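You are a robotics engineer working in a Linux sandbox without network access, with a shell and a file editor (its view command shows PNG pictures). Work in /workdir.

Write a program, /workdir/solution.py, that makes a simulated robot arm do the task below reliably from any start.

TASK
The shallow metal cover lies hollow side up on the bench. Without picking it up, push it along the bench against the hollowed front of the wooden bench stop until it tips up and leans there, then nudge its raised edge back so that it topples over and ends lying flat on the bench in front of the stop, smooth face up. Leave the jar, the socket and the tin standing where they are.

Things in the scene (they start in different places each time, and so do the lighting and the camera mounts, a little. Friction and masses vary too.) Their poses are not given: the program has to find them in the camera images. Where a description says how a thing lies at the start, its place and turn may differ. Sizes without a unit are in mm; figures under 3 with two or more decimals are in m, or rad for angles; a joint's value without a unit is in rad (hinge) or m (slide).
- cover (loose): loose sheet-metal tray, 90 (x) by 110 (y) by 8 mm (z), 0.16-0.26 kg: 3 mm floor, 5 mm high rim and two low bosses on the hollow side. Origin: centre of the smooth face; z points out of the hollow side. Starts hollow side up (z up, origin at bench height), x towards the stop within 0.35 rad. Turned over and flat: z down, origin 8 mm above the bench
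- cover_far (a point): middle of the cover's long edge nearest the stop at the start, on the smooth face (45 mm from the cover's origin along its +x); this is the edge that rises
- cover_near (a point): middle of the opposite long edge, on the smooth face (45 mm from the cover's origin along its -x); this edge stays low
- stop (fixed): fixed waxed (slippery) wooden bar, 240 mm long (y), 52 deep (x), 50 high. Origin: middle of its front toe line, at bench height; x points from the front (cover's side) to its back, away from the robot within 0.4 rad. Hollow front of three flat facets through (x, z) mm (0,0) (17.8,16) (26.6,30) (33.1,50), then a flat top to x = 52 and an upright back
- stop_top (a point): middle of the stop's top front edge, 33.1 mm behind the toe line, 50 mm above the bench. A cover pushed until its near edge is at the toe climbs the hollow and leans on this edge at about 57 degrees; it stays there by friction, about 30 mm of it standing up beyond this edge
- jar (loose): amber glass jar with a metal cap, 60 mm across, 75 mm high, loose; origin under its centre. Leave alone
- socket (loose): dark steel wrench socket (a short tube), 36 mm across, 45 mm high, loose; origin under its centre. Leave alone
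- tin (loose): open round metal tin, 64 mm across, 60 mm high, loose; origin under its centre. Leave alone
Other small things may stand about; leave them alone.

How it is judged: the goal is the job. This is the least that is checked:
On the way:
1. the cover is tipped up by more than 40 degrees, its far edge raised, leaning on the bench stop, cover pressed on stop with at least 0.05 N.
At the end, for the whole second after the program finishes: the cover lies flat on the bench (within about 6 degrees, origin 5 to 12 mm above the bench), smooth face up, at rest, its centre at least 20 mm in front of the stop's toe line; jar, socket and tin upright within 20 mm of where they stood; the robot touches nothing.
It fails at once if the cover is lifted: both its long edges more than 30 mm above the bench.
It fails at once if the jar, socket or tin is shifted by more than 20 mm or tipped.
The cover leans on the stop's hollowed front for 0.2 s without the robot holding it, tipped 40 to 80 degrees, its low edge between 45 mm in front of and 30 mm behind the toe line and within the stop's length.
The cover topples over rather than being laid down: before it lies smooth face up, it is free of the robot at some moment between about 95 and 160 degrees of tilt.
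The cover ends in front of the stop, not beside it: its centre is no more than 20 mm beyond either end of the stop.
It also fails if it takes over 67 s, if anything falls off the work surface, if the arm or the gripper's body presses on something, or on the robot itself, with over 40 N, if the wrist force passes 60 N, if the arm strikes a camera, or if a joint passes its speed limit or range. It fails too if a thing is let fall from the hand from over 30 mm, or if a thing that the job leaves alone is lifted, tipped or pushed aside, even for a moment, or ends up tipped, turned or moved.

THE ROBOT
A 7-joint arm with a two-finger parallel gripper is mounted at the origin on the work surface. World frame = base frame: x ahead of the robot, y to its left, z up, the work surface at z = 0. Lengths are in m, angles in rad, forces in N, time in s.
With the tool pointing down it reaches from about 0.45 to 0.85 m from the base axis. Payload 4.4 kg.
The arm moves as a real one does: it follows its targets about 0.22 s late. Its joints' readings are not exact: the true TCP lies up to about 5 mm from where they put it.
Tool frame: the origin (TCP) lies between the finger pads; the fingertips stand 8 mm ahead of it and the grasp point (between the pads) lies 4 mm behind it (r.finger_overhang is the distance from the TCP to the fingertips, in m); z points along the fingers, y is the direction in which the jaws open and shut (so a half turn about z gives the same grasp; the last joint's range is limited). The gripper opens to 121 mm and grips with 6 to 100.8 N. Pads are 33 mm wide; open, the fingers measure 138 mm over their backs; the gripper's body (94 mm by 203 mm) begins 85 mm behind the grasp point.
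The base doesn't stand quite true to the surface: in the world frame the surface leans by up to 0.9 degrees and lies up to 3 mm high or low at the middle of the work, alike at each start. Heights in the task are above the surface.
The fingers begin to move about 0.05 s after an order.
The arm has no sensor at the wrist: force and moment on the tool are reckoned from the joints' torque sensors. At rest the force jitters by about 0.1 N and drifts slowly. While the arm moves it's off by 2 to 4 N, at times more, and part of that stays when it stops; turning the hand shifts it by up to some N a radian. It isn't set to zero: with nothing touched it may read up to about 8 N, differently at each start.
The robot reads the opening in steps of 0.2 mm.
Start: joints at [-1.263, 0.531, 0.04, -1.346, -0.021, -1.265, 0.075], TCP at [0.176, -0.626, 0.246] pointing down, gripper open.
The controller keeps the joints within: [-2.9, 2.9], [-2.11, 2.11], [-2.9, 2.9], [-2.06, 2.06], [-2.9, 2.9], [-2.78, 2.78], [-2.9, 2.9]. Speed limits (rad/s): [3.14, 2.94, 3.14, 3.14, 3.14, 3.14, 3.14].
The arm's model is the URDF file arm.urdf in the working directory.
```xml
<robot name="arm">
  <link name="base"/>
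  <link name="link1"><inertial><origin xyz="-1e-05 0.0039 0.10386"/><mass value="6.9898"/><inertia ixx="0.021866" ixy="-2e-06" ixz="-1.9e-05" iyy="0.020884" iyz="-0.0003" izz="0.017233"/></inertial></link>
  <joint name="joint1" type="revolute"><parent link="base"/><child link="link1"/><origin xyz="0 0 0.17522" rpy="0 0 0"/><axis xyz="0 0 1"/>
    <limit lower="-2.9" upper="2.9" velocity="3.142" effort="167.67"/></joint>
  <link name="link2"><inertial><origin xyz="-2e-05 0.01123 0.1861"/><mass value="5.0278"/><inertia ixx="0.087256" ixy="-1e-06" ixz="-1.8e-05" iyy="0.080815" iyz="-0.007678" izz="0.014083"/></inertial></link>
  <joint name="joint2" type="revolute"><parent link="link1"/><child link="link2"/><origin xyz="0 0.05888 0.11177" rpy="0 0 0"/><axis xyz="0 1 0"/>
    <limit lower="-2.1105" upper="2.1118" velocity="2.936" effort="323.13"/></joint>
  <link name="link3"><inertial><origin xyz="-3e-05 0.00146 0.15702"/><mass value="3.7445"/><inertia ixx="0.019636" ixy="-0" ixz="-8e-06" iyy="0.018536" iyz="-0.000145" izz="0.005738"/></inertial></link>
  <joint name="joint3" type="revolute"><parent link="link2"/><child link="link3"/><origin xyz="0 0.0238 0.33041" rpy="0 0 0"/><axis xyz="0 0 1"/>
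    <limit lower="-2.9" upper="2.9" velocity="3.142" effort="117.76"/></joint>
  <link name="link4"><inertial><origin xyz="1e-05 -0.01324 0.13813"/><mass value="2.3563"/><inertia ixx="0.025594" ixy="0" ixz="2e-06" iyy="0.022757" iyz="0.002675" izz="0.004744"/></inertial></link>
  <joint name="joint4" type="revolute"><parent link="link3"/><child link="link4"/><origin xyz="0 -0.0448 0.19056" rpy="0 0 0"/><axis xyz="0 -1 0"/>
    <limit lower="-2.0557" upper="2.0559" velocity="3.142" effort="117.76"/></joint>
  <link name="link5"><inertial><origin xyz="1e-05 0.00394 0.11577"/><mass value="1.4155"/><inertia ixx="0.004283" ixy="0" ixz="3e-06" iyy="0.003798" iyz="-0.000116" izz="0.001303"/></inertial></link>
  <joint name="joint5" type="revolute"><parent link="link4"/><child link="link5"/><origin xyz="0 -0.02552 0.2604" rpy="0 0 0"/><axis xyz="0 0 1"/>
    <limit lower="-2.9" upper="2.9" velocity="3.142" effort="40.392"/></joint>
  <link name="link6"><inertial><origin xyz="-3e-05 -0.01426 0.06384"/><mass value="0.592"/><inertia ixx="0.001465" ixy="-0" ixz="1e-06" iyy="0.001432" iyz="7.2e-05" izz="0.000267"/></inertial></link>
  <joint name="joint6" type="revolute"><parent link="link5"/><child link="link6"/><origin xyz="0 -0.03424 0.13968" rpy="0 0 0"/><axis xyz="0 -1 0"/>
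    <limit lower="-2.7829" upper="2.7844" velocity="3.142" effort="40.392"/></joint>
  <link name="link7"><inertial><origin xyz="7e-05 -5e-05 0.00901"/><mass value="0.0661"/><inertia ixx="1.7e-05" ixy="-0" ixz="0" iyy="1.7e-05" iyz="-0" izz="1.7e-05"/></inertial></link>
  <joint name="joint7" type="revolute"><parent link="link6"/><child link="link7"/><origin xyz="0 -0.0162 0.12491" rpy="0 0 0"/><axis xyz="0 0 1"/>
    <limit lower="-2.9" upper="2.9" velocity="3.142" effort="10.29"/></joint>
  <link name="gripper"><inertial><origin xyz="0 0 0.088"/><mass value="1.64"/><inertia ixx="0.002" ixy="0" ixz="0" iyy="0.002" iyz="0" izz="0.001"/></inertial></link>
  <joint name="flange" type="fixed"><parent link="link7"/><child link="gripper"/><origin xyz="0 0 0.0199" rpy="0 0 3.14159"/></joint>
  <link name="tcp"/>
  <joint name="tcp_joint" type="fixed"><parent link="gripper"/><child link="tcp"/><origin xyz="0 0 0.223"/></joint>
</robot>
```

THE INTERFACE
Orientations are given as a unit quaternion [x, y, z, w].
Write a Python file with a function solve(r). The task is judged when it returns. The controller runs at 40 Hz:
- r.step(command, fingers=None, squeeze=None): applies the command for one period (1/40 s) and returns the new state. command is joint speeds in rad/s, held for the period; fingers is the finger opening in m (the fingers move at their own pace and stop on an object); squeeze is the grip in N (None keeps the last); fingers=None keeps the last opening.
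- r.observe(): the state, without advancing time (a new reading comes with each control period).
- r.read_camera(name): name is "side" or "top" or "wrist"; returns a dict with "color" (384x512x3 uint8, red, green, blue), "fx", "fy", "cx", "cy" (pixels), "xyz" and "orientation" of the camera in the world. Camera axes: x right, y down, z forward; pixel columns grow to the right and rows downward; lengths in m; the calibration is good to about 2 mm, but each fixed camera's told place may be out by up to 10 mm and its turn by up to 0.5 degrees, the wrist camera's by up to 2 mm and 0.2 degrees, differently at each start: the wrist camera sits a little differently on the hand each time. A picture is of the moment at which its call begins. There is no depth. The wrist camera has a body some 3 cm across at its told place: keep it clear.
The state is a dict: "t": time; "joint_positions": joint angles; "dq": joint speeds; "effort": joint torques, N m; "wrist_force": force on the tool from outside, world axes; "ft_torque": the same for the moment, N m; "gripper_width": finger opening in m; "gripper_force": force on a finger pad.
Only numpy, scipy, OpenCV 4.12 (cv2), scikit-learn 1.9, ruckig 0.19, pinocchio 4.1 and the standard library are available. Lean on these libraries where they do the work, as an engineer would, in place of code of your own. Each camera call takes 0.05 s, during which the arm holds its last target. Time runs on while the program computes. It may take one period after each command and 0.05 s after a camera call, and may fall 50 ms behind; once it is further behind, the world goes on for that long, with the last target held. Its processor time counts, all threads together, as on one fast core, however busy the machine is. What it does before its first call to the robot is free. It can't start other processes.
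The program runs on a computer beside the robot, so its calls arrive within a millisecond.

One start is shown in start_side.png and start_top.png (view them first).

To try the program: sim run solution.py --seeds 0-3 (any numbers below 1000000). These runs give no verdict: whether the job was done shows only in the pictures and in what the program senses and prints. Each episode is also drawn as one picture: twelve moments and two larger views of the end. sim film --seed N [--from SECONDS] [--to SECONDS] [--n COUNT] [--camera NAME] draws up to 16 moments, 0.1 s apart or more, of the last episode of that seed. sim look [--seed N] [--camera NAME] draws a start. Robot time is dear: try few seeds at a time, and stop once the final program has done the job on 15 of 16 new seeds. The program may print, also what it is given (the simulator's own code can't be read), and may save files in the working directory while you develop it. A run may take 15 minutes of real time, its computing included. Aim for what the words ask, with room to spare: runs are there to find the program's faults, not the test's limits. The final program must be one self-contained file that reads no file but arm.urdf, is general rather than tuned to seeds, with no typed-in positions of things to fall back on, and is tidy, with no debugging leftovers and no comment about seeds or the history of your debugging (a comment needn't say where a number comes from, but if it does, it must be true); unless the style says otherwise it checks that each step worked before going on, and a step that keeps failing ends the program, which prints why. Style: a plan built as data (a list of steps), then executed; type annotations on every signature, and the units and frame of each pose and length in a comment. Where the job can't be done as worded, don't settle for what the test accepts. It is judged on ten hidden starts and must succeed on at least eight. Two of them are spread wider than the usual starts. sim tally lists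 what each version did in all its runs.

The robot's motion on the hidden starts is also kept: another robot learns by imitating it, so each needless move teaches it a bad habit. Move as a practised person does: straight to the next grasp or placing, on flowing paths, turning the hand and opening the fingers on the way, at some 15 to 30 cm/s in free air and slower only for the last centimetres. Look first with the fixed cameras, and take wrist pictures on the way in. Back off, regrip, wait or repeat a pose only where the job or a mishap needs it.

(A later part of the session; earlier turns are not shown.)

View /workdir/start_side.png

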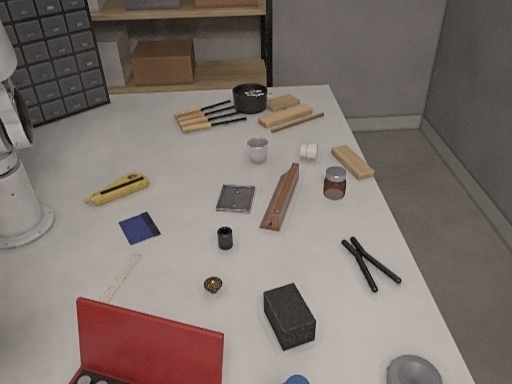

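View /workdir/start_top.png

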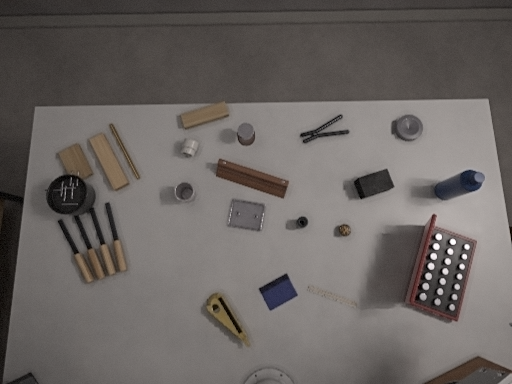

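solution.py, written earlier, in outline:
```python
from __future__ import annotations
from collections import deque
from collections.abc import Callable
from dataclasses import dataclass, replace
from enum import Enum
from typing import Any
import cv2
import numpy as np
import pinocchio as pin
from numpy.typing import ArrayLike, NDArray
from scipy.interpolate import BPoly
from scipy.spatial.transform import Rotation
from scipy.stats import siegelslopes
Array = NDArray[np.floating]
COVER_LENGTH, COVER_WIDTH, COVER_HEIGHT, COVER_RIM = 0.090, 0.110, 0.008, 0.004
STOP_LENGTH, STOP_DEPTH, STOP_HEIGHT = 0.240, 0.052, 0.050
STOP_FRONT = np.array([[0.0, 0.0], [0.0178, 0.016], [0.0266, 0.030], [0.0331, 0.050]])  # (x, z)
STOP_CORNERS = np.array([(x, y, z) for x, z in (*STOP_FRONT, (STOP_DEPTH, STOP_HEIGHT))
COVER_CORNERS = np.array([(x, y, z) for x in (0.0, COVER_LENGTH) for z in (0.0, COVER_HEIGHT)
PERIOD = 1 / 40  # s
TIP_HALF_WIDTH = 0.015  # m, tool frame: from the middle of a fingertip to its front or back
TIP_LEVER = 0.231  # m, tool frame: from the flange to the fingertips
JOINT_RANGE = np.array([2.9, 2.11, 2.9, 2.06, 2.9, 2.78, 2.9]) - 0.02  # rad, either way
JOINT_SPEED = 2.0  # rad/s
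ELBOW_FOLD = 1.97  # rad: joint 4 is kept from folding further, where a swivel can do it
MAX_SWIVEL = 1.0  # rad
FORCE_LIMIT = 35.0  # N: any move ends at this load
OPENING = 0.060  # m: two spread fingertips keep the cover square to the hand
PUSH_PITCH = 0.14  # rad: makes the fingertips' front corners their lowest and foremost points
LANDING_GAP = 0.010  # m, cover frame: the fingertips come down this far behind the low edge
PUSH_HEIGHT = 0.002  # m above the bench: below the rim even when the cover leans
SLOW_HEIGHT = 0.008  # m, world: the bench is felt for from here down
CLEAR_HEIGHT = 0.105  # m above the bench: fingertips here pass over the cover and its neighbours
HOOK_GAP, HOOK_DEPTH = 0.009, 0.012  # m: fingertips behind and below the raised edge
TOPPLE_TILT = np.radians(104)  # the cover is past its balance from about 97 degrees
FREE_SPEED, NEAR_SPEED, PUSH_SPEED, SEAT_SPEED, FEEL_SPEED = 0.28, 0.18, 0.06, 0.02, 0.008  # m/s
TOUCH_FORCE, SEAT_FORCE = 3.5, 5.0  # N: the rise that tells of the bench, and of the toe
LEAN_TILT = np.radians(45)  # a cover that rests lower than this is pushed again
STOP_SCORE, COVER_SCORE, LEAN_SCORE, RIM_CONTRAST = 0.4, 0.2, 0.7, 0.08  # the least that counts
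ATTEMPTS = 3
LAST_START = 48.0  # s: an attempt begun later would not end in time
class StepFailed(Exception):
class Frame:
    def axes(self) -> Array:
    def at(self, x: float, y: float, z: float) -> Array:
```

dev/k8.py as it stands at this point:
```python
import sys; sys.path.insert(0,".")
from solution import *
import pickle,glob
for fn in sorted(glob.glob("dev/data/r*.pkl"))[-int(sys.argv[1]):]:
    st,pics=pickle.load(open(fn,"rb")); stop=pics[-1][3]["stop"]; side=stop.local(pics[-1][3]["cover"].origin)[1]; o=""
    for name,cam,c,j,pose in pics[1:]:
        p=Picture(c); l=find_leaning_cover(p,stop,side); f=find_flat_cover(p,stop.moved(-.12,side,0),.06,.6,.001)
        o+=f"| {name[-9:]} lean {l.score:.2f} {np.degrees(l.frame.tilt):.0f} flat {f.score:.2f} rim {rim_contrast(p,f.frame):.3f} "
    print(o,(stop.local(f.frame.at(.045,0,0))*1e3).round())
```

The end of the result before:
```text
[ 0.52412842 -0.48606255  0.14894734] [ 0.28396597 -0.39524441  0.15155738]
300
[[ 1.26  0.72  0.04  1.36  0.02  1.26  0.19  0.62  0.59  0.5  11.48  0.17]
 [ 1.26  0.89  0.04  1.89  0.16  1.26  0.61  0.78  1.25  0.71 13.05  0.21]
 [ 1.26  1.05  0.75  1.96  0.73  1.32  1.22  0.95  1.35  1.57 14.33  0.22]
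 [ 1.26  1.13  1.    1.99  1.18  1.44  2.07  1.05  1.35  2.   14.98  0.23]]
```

```bash
cd /workdir; for s in 5 113 23; do sim run dev/logged.py --seeds $s; done; python3 dev/show.py 3; cp dev/v.png dev/u.png; python3 dev/show.py 1
```

View /workdir/dev/u.png

View /workdir/dev/w.png

```text
seed 5: ran (14.92 s)
  peaks (forces smoothed over 0.04 s; joint_speed as a share of its limit): {'wrist_N': 14.45, 'joint_speed': 0.22}
  printed:
     0.05 find the stop and the  stop [555.9 170.1   0. ] -0.2 cover [-164.6   -1.4] -0.3 0 hand [-214.5 -855.2  238.2] 0.642
     3.52 sight the cover        stop [551.5 159.9   0. ] -0.2 cover [-164.6   -1.4] -0.3 0 hand [-126.1  -71.9  155.1] 0.891
     5.55 note the bench's heigh stop [551.5 159.9   2.6] -0.2 cover [-164.6   -1.4] -0.3 0 hand [-187.8    6.2    2.9]
     7.92 sight the toe line     stop [552.1 159.8   2.6] -0.179 cover [  0.  -14.9] 0.0 0 hand [-97.8 -13.4   4.2]
     9.45 seat the cover at the  stop [552.1 159.8   2.6] -0.179 cover [  0.  -14.9] 0.0 0 hand [-24.1 -14.6   4.2]
    10.10 check that the cover l stop [552.1 159.8   2.6] -0.179 cover [-5.  -8.9] 0.0 53 hand [-29.2 -15.4  19.9] 0.819
    13.62 check that the cover i stop [552.1 159.8   2.6] -0.179 cover [-95.  -12.9] 0.0 0 hand [-86.1  -8.1 144.6] -0.076 0.544 0.014
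    Done: as last seen, the cover lies smooth face up in front of the stop.
seed 5 drawn, picture: /workdir/pics/film_13_5.png
1 run
seed 113: ran (13.97 s, 0.05 s of it while the program computed)
  peaks (forces smoothed over 0.04 s; joint_speed as a share of its limit): {'wrist_N': 11.75, 'joint_speed': 0.2}
  printed:
     0.05 find the stop and the  stop [591.2 -44.5   0. ] 0.075 cover [-149.9   49.3] -0.27 0 hand [-457.8 -548.1  238.2] 0.6
     2.65 sight the cover        stop [582.1 -51.2   0. ] 0.075 cover [-150.5   47.2] -0.22 0 hand [-155.8  -36.7  160.5] 0.837
     4.92 note the bench's heigh stop [ 5.821e+02 -5.120e+01  5.000e-01] 0.075 cover [-150.5   47.2] -0.22 0 hand [-174.    52.6    3.2]
     7.00 sight the toe line     stop [ 5.786e+02 -5.150e+01  5.000e-01] 0.092 cover [-0.  38.5] 0.0 0 hand [-92.1  39.7   4.2]
     8.45 seat the cover at the  stop [ 5.786e+02 -5.150e+01  5.000e-01] 0.092 cover [-0.  38.5] 0.0 0 hand [-23.7  38.5   4.3]
     9.10 check that the cover l stop [ 5.786e+02 -5.150e+01  5.000e-01] 0.092 cover [-5.  38.5] 0.0 53 hand [-29.5  37.8  19.9] 0.901
    12.62 check that the cover i stop [ 5.786e+02 -5.150e+01  5.000e-01] 0.092 cover [-96.   39.6] -0.02 0 hand [-85.7  38.5 144.7] -0.053 0.681 0.027
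    Done: as last seen, the cover lies smooth face up in front of the stop.
seed 113 drawn, picture: /workdir/pics/film_14_113.png
1 run
seed 23: ran (9.7 s)
  peaks (forces smoothed over 0.04 s; joint_speed as a share of its limit): {'wrist_N': 42.68, 'joint_speed': 0.16}
  printed:
     0.05 find the stop and the  stop [680.4 112.4   0. ] -0.35 cover [-151.5   28.8] -0.17 0 hand [-221.  -866.1  238.2] 0.542
     3.70 sight the cover        stop [675.2 115.4   0. ] -0.35 cover [-151.5   28.8] -0.17 0 hand [-104.1  -50.6  156.4] 0.637
     5.78 note the bench's heigh stop [675.2 115.4   2.2] -0.35 cover [-151.5   28.8] -0.17 0 hand [-175.5   33.4    2.1]
     7.88 sight the toe line     stop [674.8 115.6   2.2] -0.313 cover [-0.  23.8] 0.0 0 hand [-95.2  25.2   4.2]
    The step "push the cover up the hollow" failed: the hand ran into something.
    The step "draw clear" failed: the hand ran into something.
    Giving up: as last seen, the cover lies hollow side up.
seed 23 drawn, picture: /workdir/pics/film_15_23.png
1 run
```

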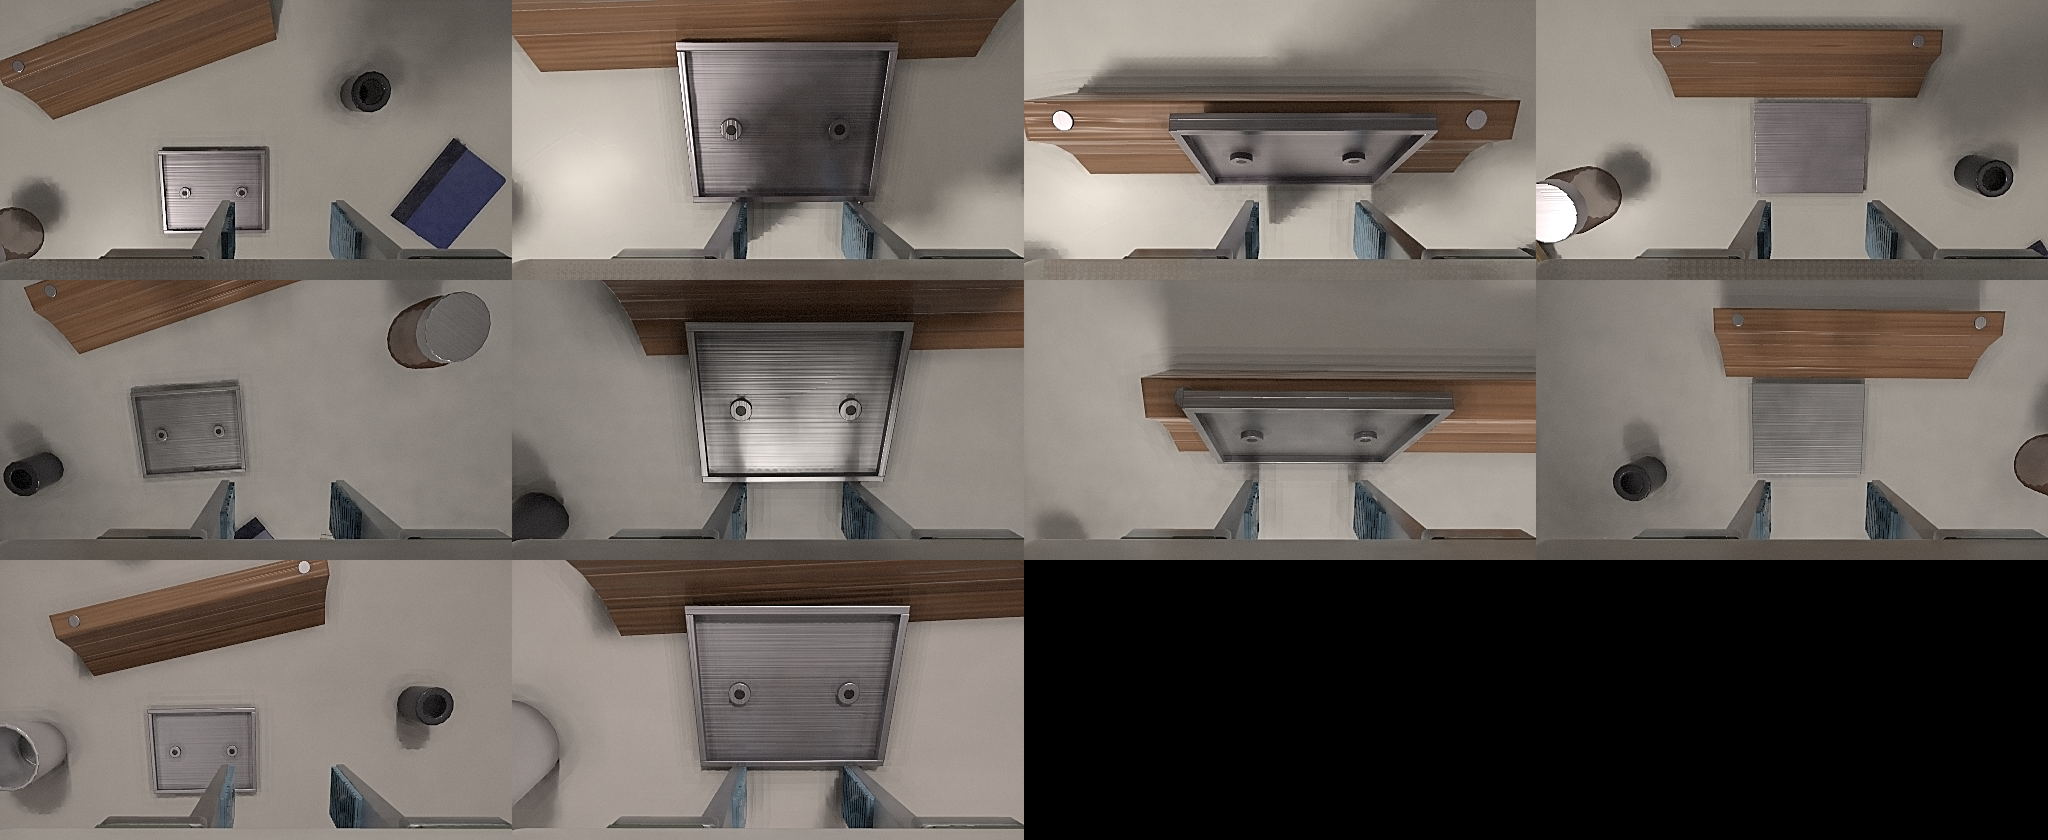

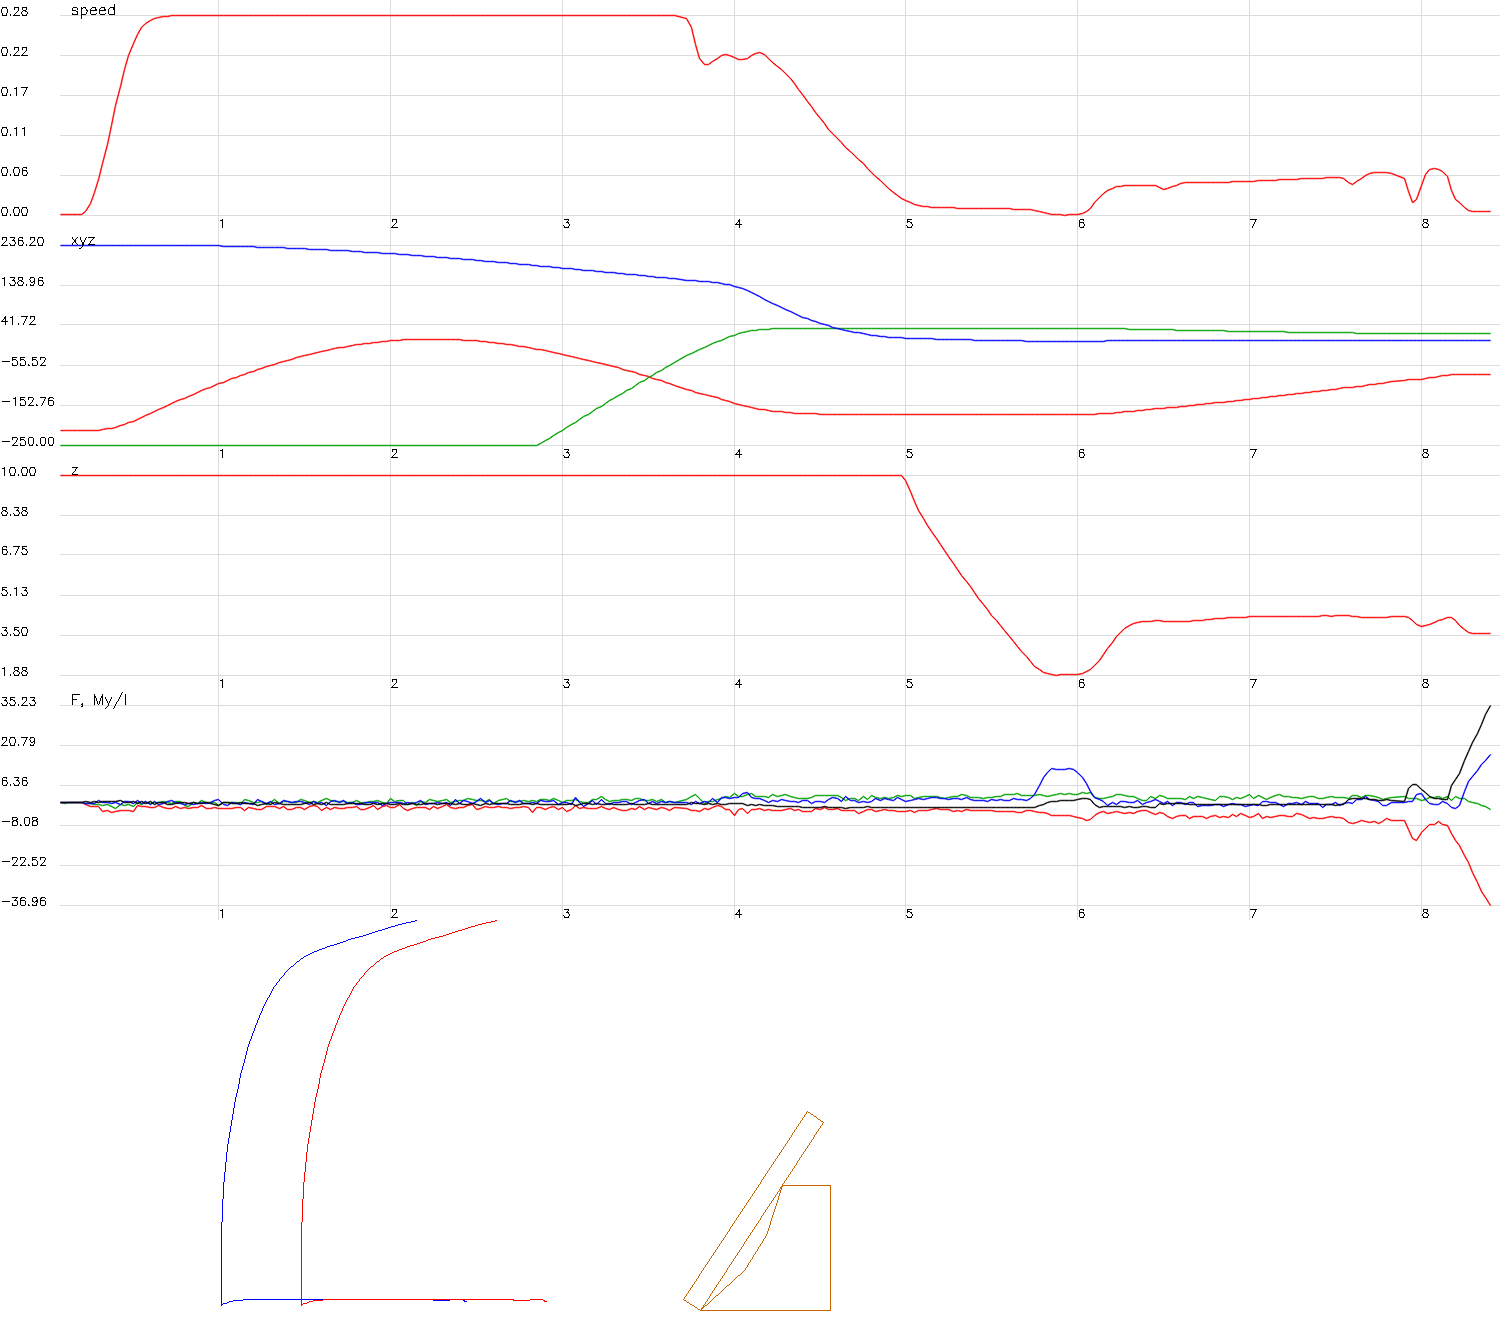

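```bash
cd /workdir; cat > dev/fx.py <<'E'
import sys; sys.path.insert(0,".")
from solution import *
import pickle,glob
m=pin.buildModelFromUrdf("arm.urdf"); d=m.createData(); f=m.getFrameId("tcp"); out=[]
for fn in sorted(glob.glob("dev/data/r*.pkl"))[-int(sys.argv[1]):]:
    st,pics=pickle.load(open(fn,"rb"))
    if len(pics)<3: continue
    stop=pics[-1][3]["stop"]; st=[s for s in st if s[0].split()[0] in("push","seat","ease") or "up to" in s[0]]; X=[]
    for s in st:
        pin.framesForwardKinematics(m,d,s[1]["joint_positions"]); T=d.oMf[f]; X.append(stop.local(T.translation+.008*T.rotation[:,2]+.015*T.rotation[:,0])[0]*1e3)
    F=np.array([s[1]["wrist_force"] for s in st])@stop.axes; M=np.array([s[1]["ft_torque"] for s in st])@stop.axes/.231
    F-=F[8:12].mean(0); M-=M[8:12].mean(0)
    im=np.full((170,1400,3),255,np.uint8); px=lambda y:np.c_[1300+np.array(X)*10,130-np.array(y)*8].astype(np.int32)
    for x in range(-120,1,10): cv2.line(im,(1300+x*10,0),(1300+x*10,170),(220,)*3); cv2.putText(im,str(x),(1300+x*10,165),0,.4,(0,0,0))
    for y in (0,5,10,15): cv2.line(im,(0,130-y*8),(1400,130-y*8),(220,)*3)
    for y,c in ((M[:,1],(0,0,0)),(F[:,2],(255,0,0)),(M[:,2]*.231/.035,(0,160,0))): cv2.polylines(im,[px(y)],False,c)
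    out.append(im)
cv2.imwrite("dev/w.png",np.vstack(out))
E
python3 dev/fx.py 8
```

View /workdir/dev/w.png

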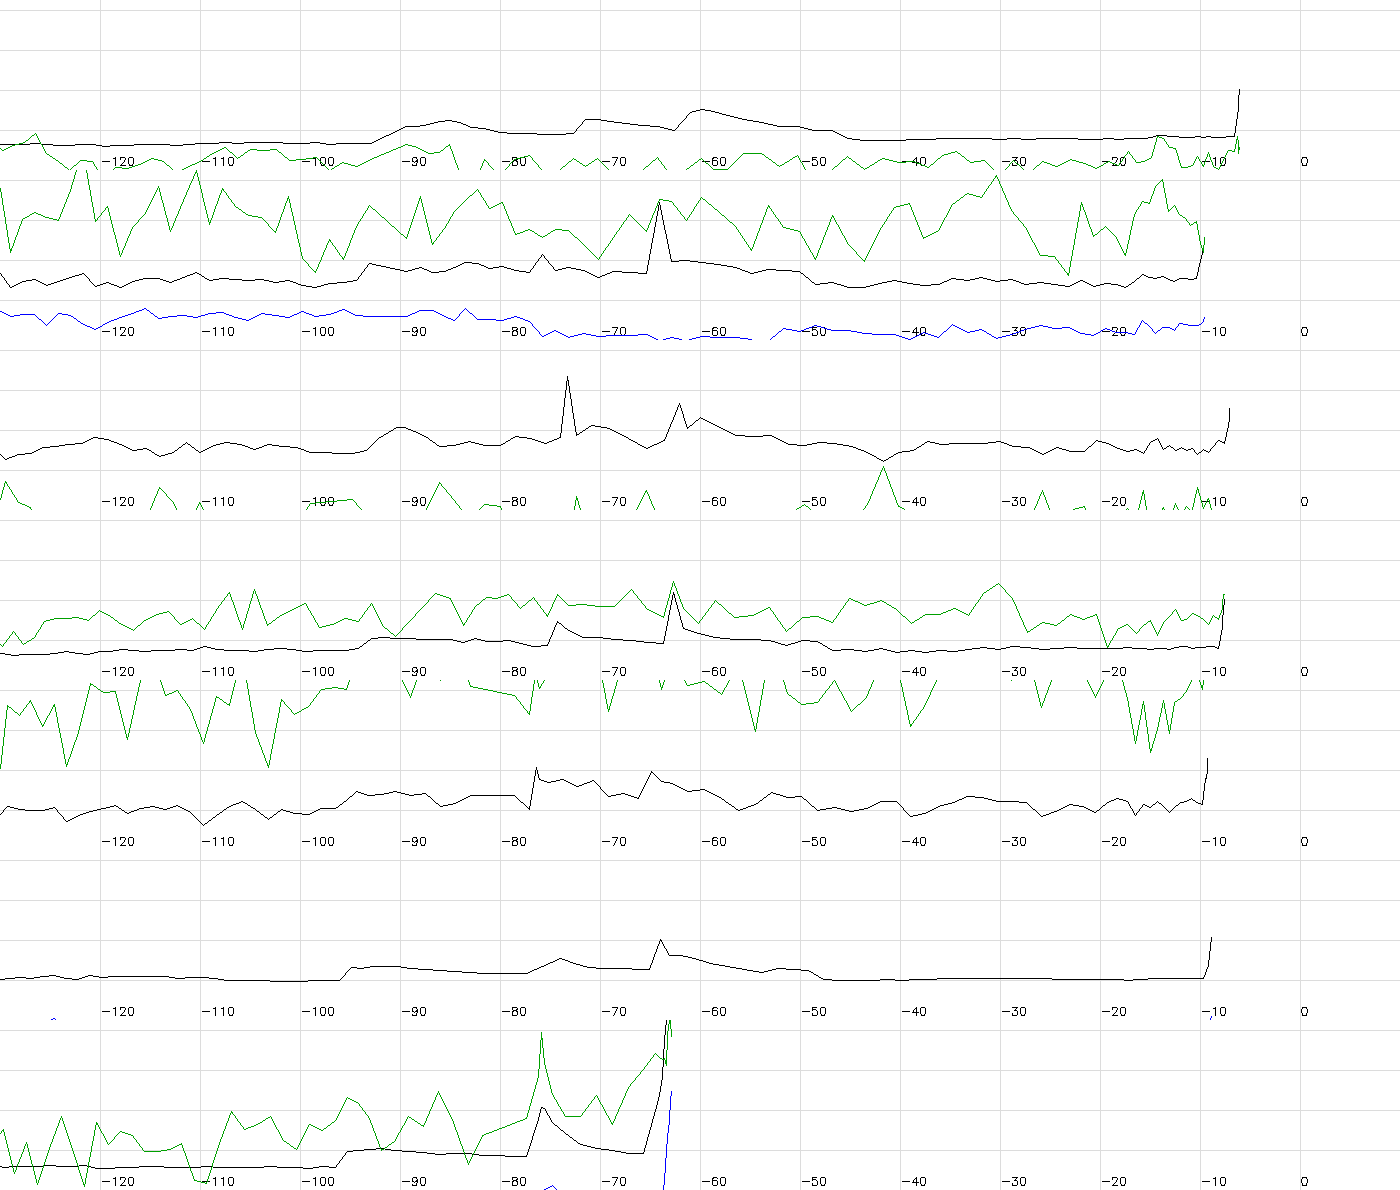

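```bash
cd /workdir; cat > dev/seam.py <<'E'
import mujoco, numpy as np, itertools, sys
from multiprocessing import Pool
P=np.array([[0,0],[.0178,.016],[.0266,.03],[.0331,.05]])
def model(kind,mu,mb,mass,half,yaw,dt,tc):
    g="";asset=""
    for i,(a,b) in enumerate(zip(P,P[1:])):
        if kind=="box":
            L=np.linalg.norm(b-a); t=(b-a)/L; c=(a+b)/2+.004*np.array([t[1],-t[0]])
            g+=f'<geom type="box" size="{L/2} .12 .004" pos="{c[0]} 0 {c[1]}" euler="0 {-np.arctan2(t[1],t[0])} 0" priority="1" friction="{mu}"/>'
        else:
            v=" ".join(f"{x} {y} {z}" for x,z in (a,b,(.052,a[1]),(.052,b[1])) for y in (-.12,.12)); asset+=f'<mesh name="m{i}" vertex="{v}"/>'
            g+=f'<geom type="mesh" mesh="m{i}" priority="1" friction="{mu}"/>'
    rim="".join(f'<geom type="box" size="{s}" pos="{p}" mass="{mass*.05}"/>' for s,p in ((".002 .055 .0025",".043 0 .0055"),(".002 .055 .0025","-.043 0 .0055"),(".041 .002 .0025","0 .053 .0055"),(".041 .002 .0025","0 -.053 .0055")))
    fin="".join(f'<geom type="box" size=".015 .004 .04" pos="{-.015*.99+.04*.14} {y} {.0021+.0396}" euler="0 .14 0" friction="1" mass="1"/>' for y in (-half,half))
    return mujoco.MjModel.from_xml_string(f'''<mujoco><compiler angle="radian"/><option timestep="{dt}" cone="elliptic" impratio="10" integrator="implicitfast"/><default><geom solref="{tc} 1" solimp=".95 .99 .001" friction="{mb}"/></default><asset>{asset}</asset><worldbody><geom type="plane" size="1 1 1"/><body euler="0 0 {yaw}">{g}</body>
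    <body pos="-.06 0 0"><freejoint/><geom type="box" size=".045 .055 .0015" pos="0 0 .0015" mass="{mass*.8}"/>{rim}</body>
    <body pos="-.106 0 .002"><joint name="x" type="slide" axis="1 0 0"/>{fin}</body></worldbody><actuator><position joint="x" kp="3300" kv="100"/></actuator></mujoco>''')
def run(a):
    kind,v,half,yaw,dt,tc,seed=a; r=np.random.default_rng(seed)
    m=model(kind,r.uniform(.1,.22),r.uniform(.45,.7),r.uniform(.16,.26),half,yaw*r.uniform(.7,1.3),dt,tc); d=mujoco.MjData(m); v*=r.uniform(.95,1.05); F=0; mt=0
    while d.ctrl[0]<.075:
        d.ctrl[0]=v*(d.time-.05*(1-np.exp(-d.time/.05))); mujoco.mj_step(m,d)
        F=max(F,3300*(d.ctrl[0]-d.qpos[7])-100*d.qvel[6])
        if F>30: break
    return F
if __name__=="__main__":
  with Pool(4) as p:
    for kind,(dt,tc) in itertools.product(("box","mesh"),((.002,.005),(.001,.004),(.002,.01))):
        print(kind,dt,tc)
        for half,yaw in ((.034,.003),(.034,.035),(.015,.035)):
            o=""
            for v in (.02,.04,.06,.09,.12,.16):
                F=np.array(p.map(run,[(kind,v,half,yaw,dt,tc,s) for s in range(24)])); o+=f" v{v}: {np.mean(F>30):.2f}/{np.median(F):4.1f}"
            print("  ",half,yaw,o,flush=True)
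E
time python3 dev/seam.py
```

```text
box 0.002 0.005
   0.034 0.003  v0.02: 0.00/10.4 v0.04: 0.00/10.0 v0.06: 0.00/10.9 v0.09: 0.00/12.0 v0.12: 0.00/11.7 v0.16: 0.00/13.0
   0.034 0.035  v0.02: 0.00/10.9 v0.04: 0.00/ 8.9 v0.06: 0.00/11.8 v0.09: 0.00/11.5 v0.12: 0.00/ 9.2 v0.16: 0.00/12.0
   0.015 0.035  v0.02: 0.00/ 9.5 v0.04: 0.00/10.1 v0.06: 0.00/11.1 v0.09: 0.00/10.0 v0.12: 0.00/ 8.9 v0.16: 0.00/10.9
box 0.001 0.004
   0.034 0.003  v0.02: 0.00/ 9.3 v0.04: 0.00/ 7.4 v0.06: 0.00/ 8.0 v0.09: 0.00/ 7.8 v0.12: 0.00/ 9.8 v0.16: 0.00/10.1
   0.034 0.035  v0.02: 0.00/ 9.6 v0.04: 0.00/ 8.0 v0.06: 0.00/ 8.1 v0.09: 0.00/ 8.4 v0.12: 0.00/ 8.2 v0.16: 0.00/ 9.5
   0.015 0.035  v0.02: 0.00/ 7.7 v0.04: 0.00/ 8.3 v0.06: 0.00/ 7.1 v0.09: 0.00/ 8.2 v0.12: 0.00/ 8.4 v0.16: 0.00/ 9.3
box 0.002 0.01
   0.034 0.003  v0.02: 0.00/ 9.2 v0.04: 0.00/10.6 v0.06: 0.00/13.5 v0.09: 0.08/14.1 v0.12: 0.04/11.4 v0.16: 0.04/13.7
   0.034 0.035  v0.02: 0.00/ 9.4 v0.04: 0.00/11.5 v0.06: 0.00/11.9 v0.09: 0.00/11.7 v0.12: 0.04/ 9.8 v0.16: 0.04/10.3
   0.015 0.035  v0.02: 0.00/ 8.0 v0.04: 0.00/ 9.3 v0.06: 0.00/10.0 v0.09: 0.00/11.4 v0.12: 0.04/ 9.2 v0.16: 0.04/10.0
mesh 0.002 0.005
   0.034 0.003  v0.02: 0.00/11.3 v0.04: 0.00/11.5 v0.06: 0.00/13.6 v0.09: 0.00/11.7 v0.12: 0.00/11.2 v0.16: 0.00/15.2
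   0.034 0.035  v0.02: 0.00/10.3 v0.04: 0.00/ 9.4 v0.06: 0.00/12.4 v0.09: 0.00/11.3 v0.12: 0.00/ 9.2 v0.16: 0.00/11.5
   0.015 0.035  v0.02: 0.00/ 8.6 v0.04: 0.00/10.8 v0.06: 0.00/10.3 v0.09: 0.00/10.3 v0.12: 0.00/ 8.9 v0.16: 0.00/11.4
mesh 0.001 0.004
   0.034 0.003  v0.02: 0.00/ 9.6 v0.04: 0.00/ 8.5 v0.06: 0.00/ 7.8 v0.09: 0.00/ 8.3 v0.12: 0.00/ 9.4 v0.16: 0.00/10.3
   0.034 0.035  v0.02: 0.00/ 9.4 v0.04: 0.00/ 8.4 v0.06: 0.00/ 7.5 v0.09: 0.00/ 8.4 v0.12: 0.00/ 8.2 v0.16: 0.00/ 9.5
   0.015 0.035  v0.02: 0.00/ 7.3 v0.04: 0.00/ 7.5 v0.06: 0.00/ 7.1 v0.09: 0.00/ 8.1 v0.12: 0.00/ 8.2 v0.16: 0.00/ 9.3
mesh 0.002 0.01
   0.034 0.003  v0.02: 0.00/ 9.9 v0.04: 0.00/11.7 v0.06: 0.00/13.0 v0.09: 0.04/12.5 v0.12: 0.04/11.6 v0.16: 0.04/13.2
   0.034 0.035  v0.02: 0.00/ 9.4 v0.04: 0.00/10.7 v0.06: 0.00/11.7 v0.09: 0.00/12.0 v0.12: 0.04/ 9.9 v0.16: 0.04/10.3
   0.015 0.035  v0.02: 0.00/ 7.7 v0.04: 0.00/ 9.4 v0.06: 0.00/11.4 v0.09: 0.00/11.1 v0.12: 0.04/ 9.2 v0.16: 0.04/ 9.9

real	0m32.604s
user	1m44.599s
sys	0m1.203s
```

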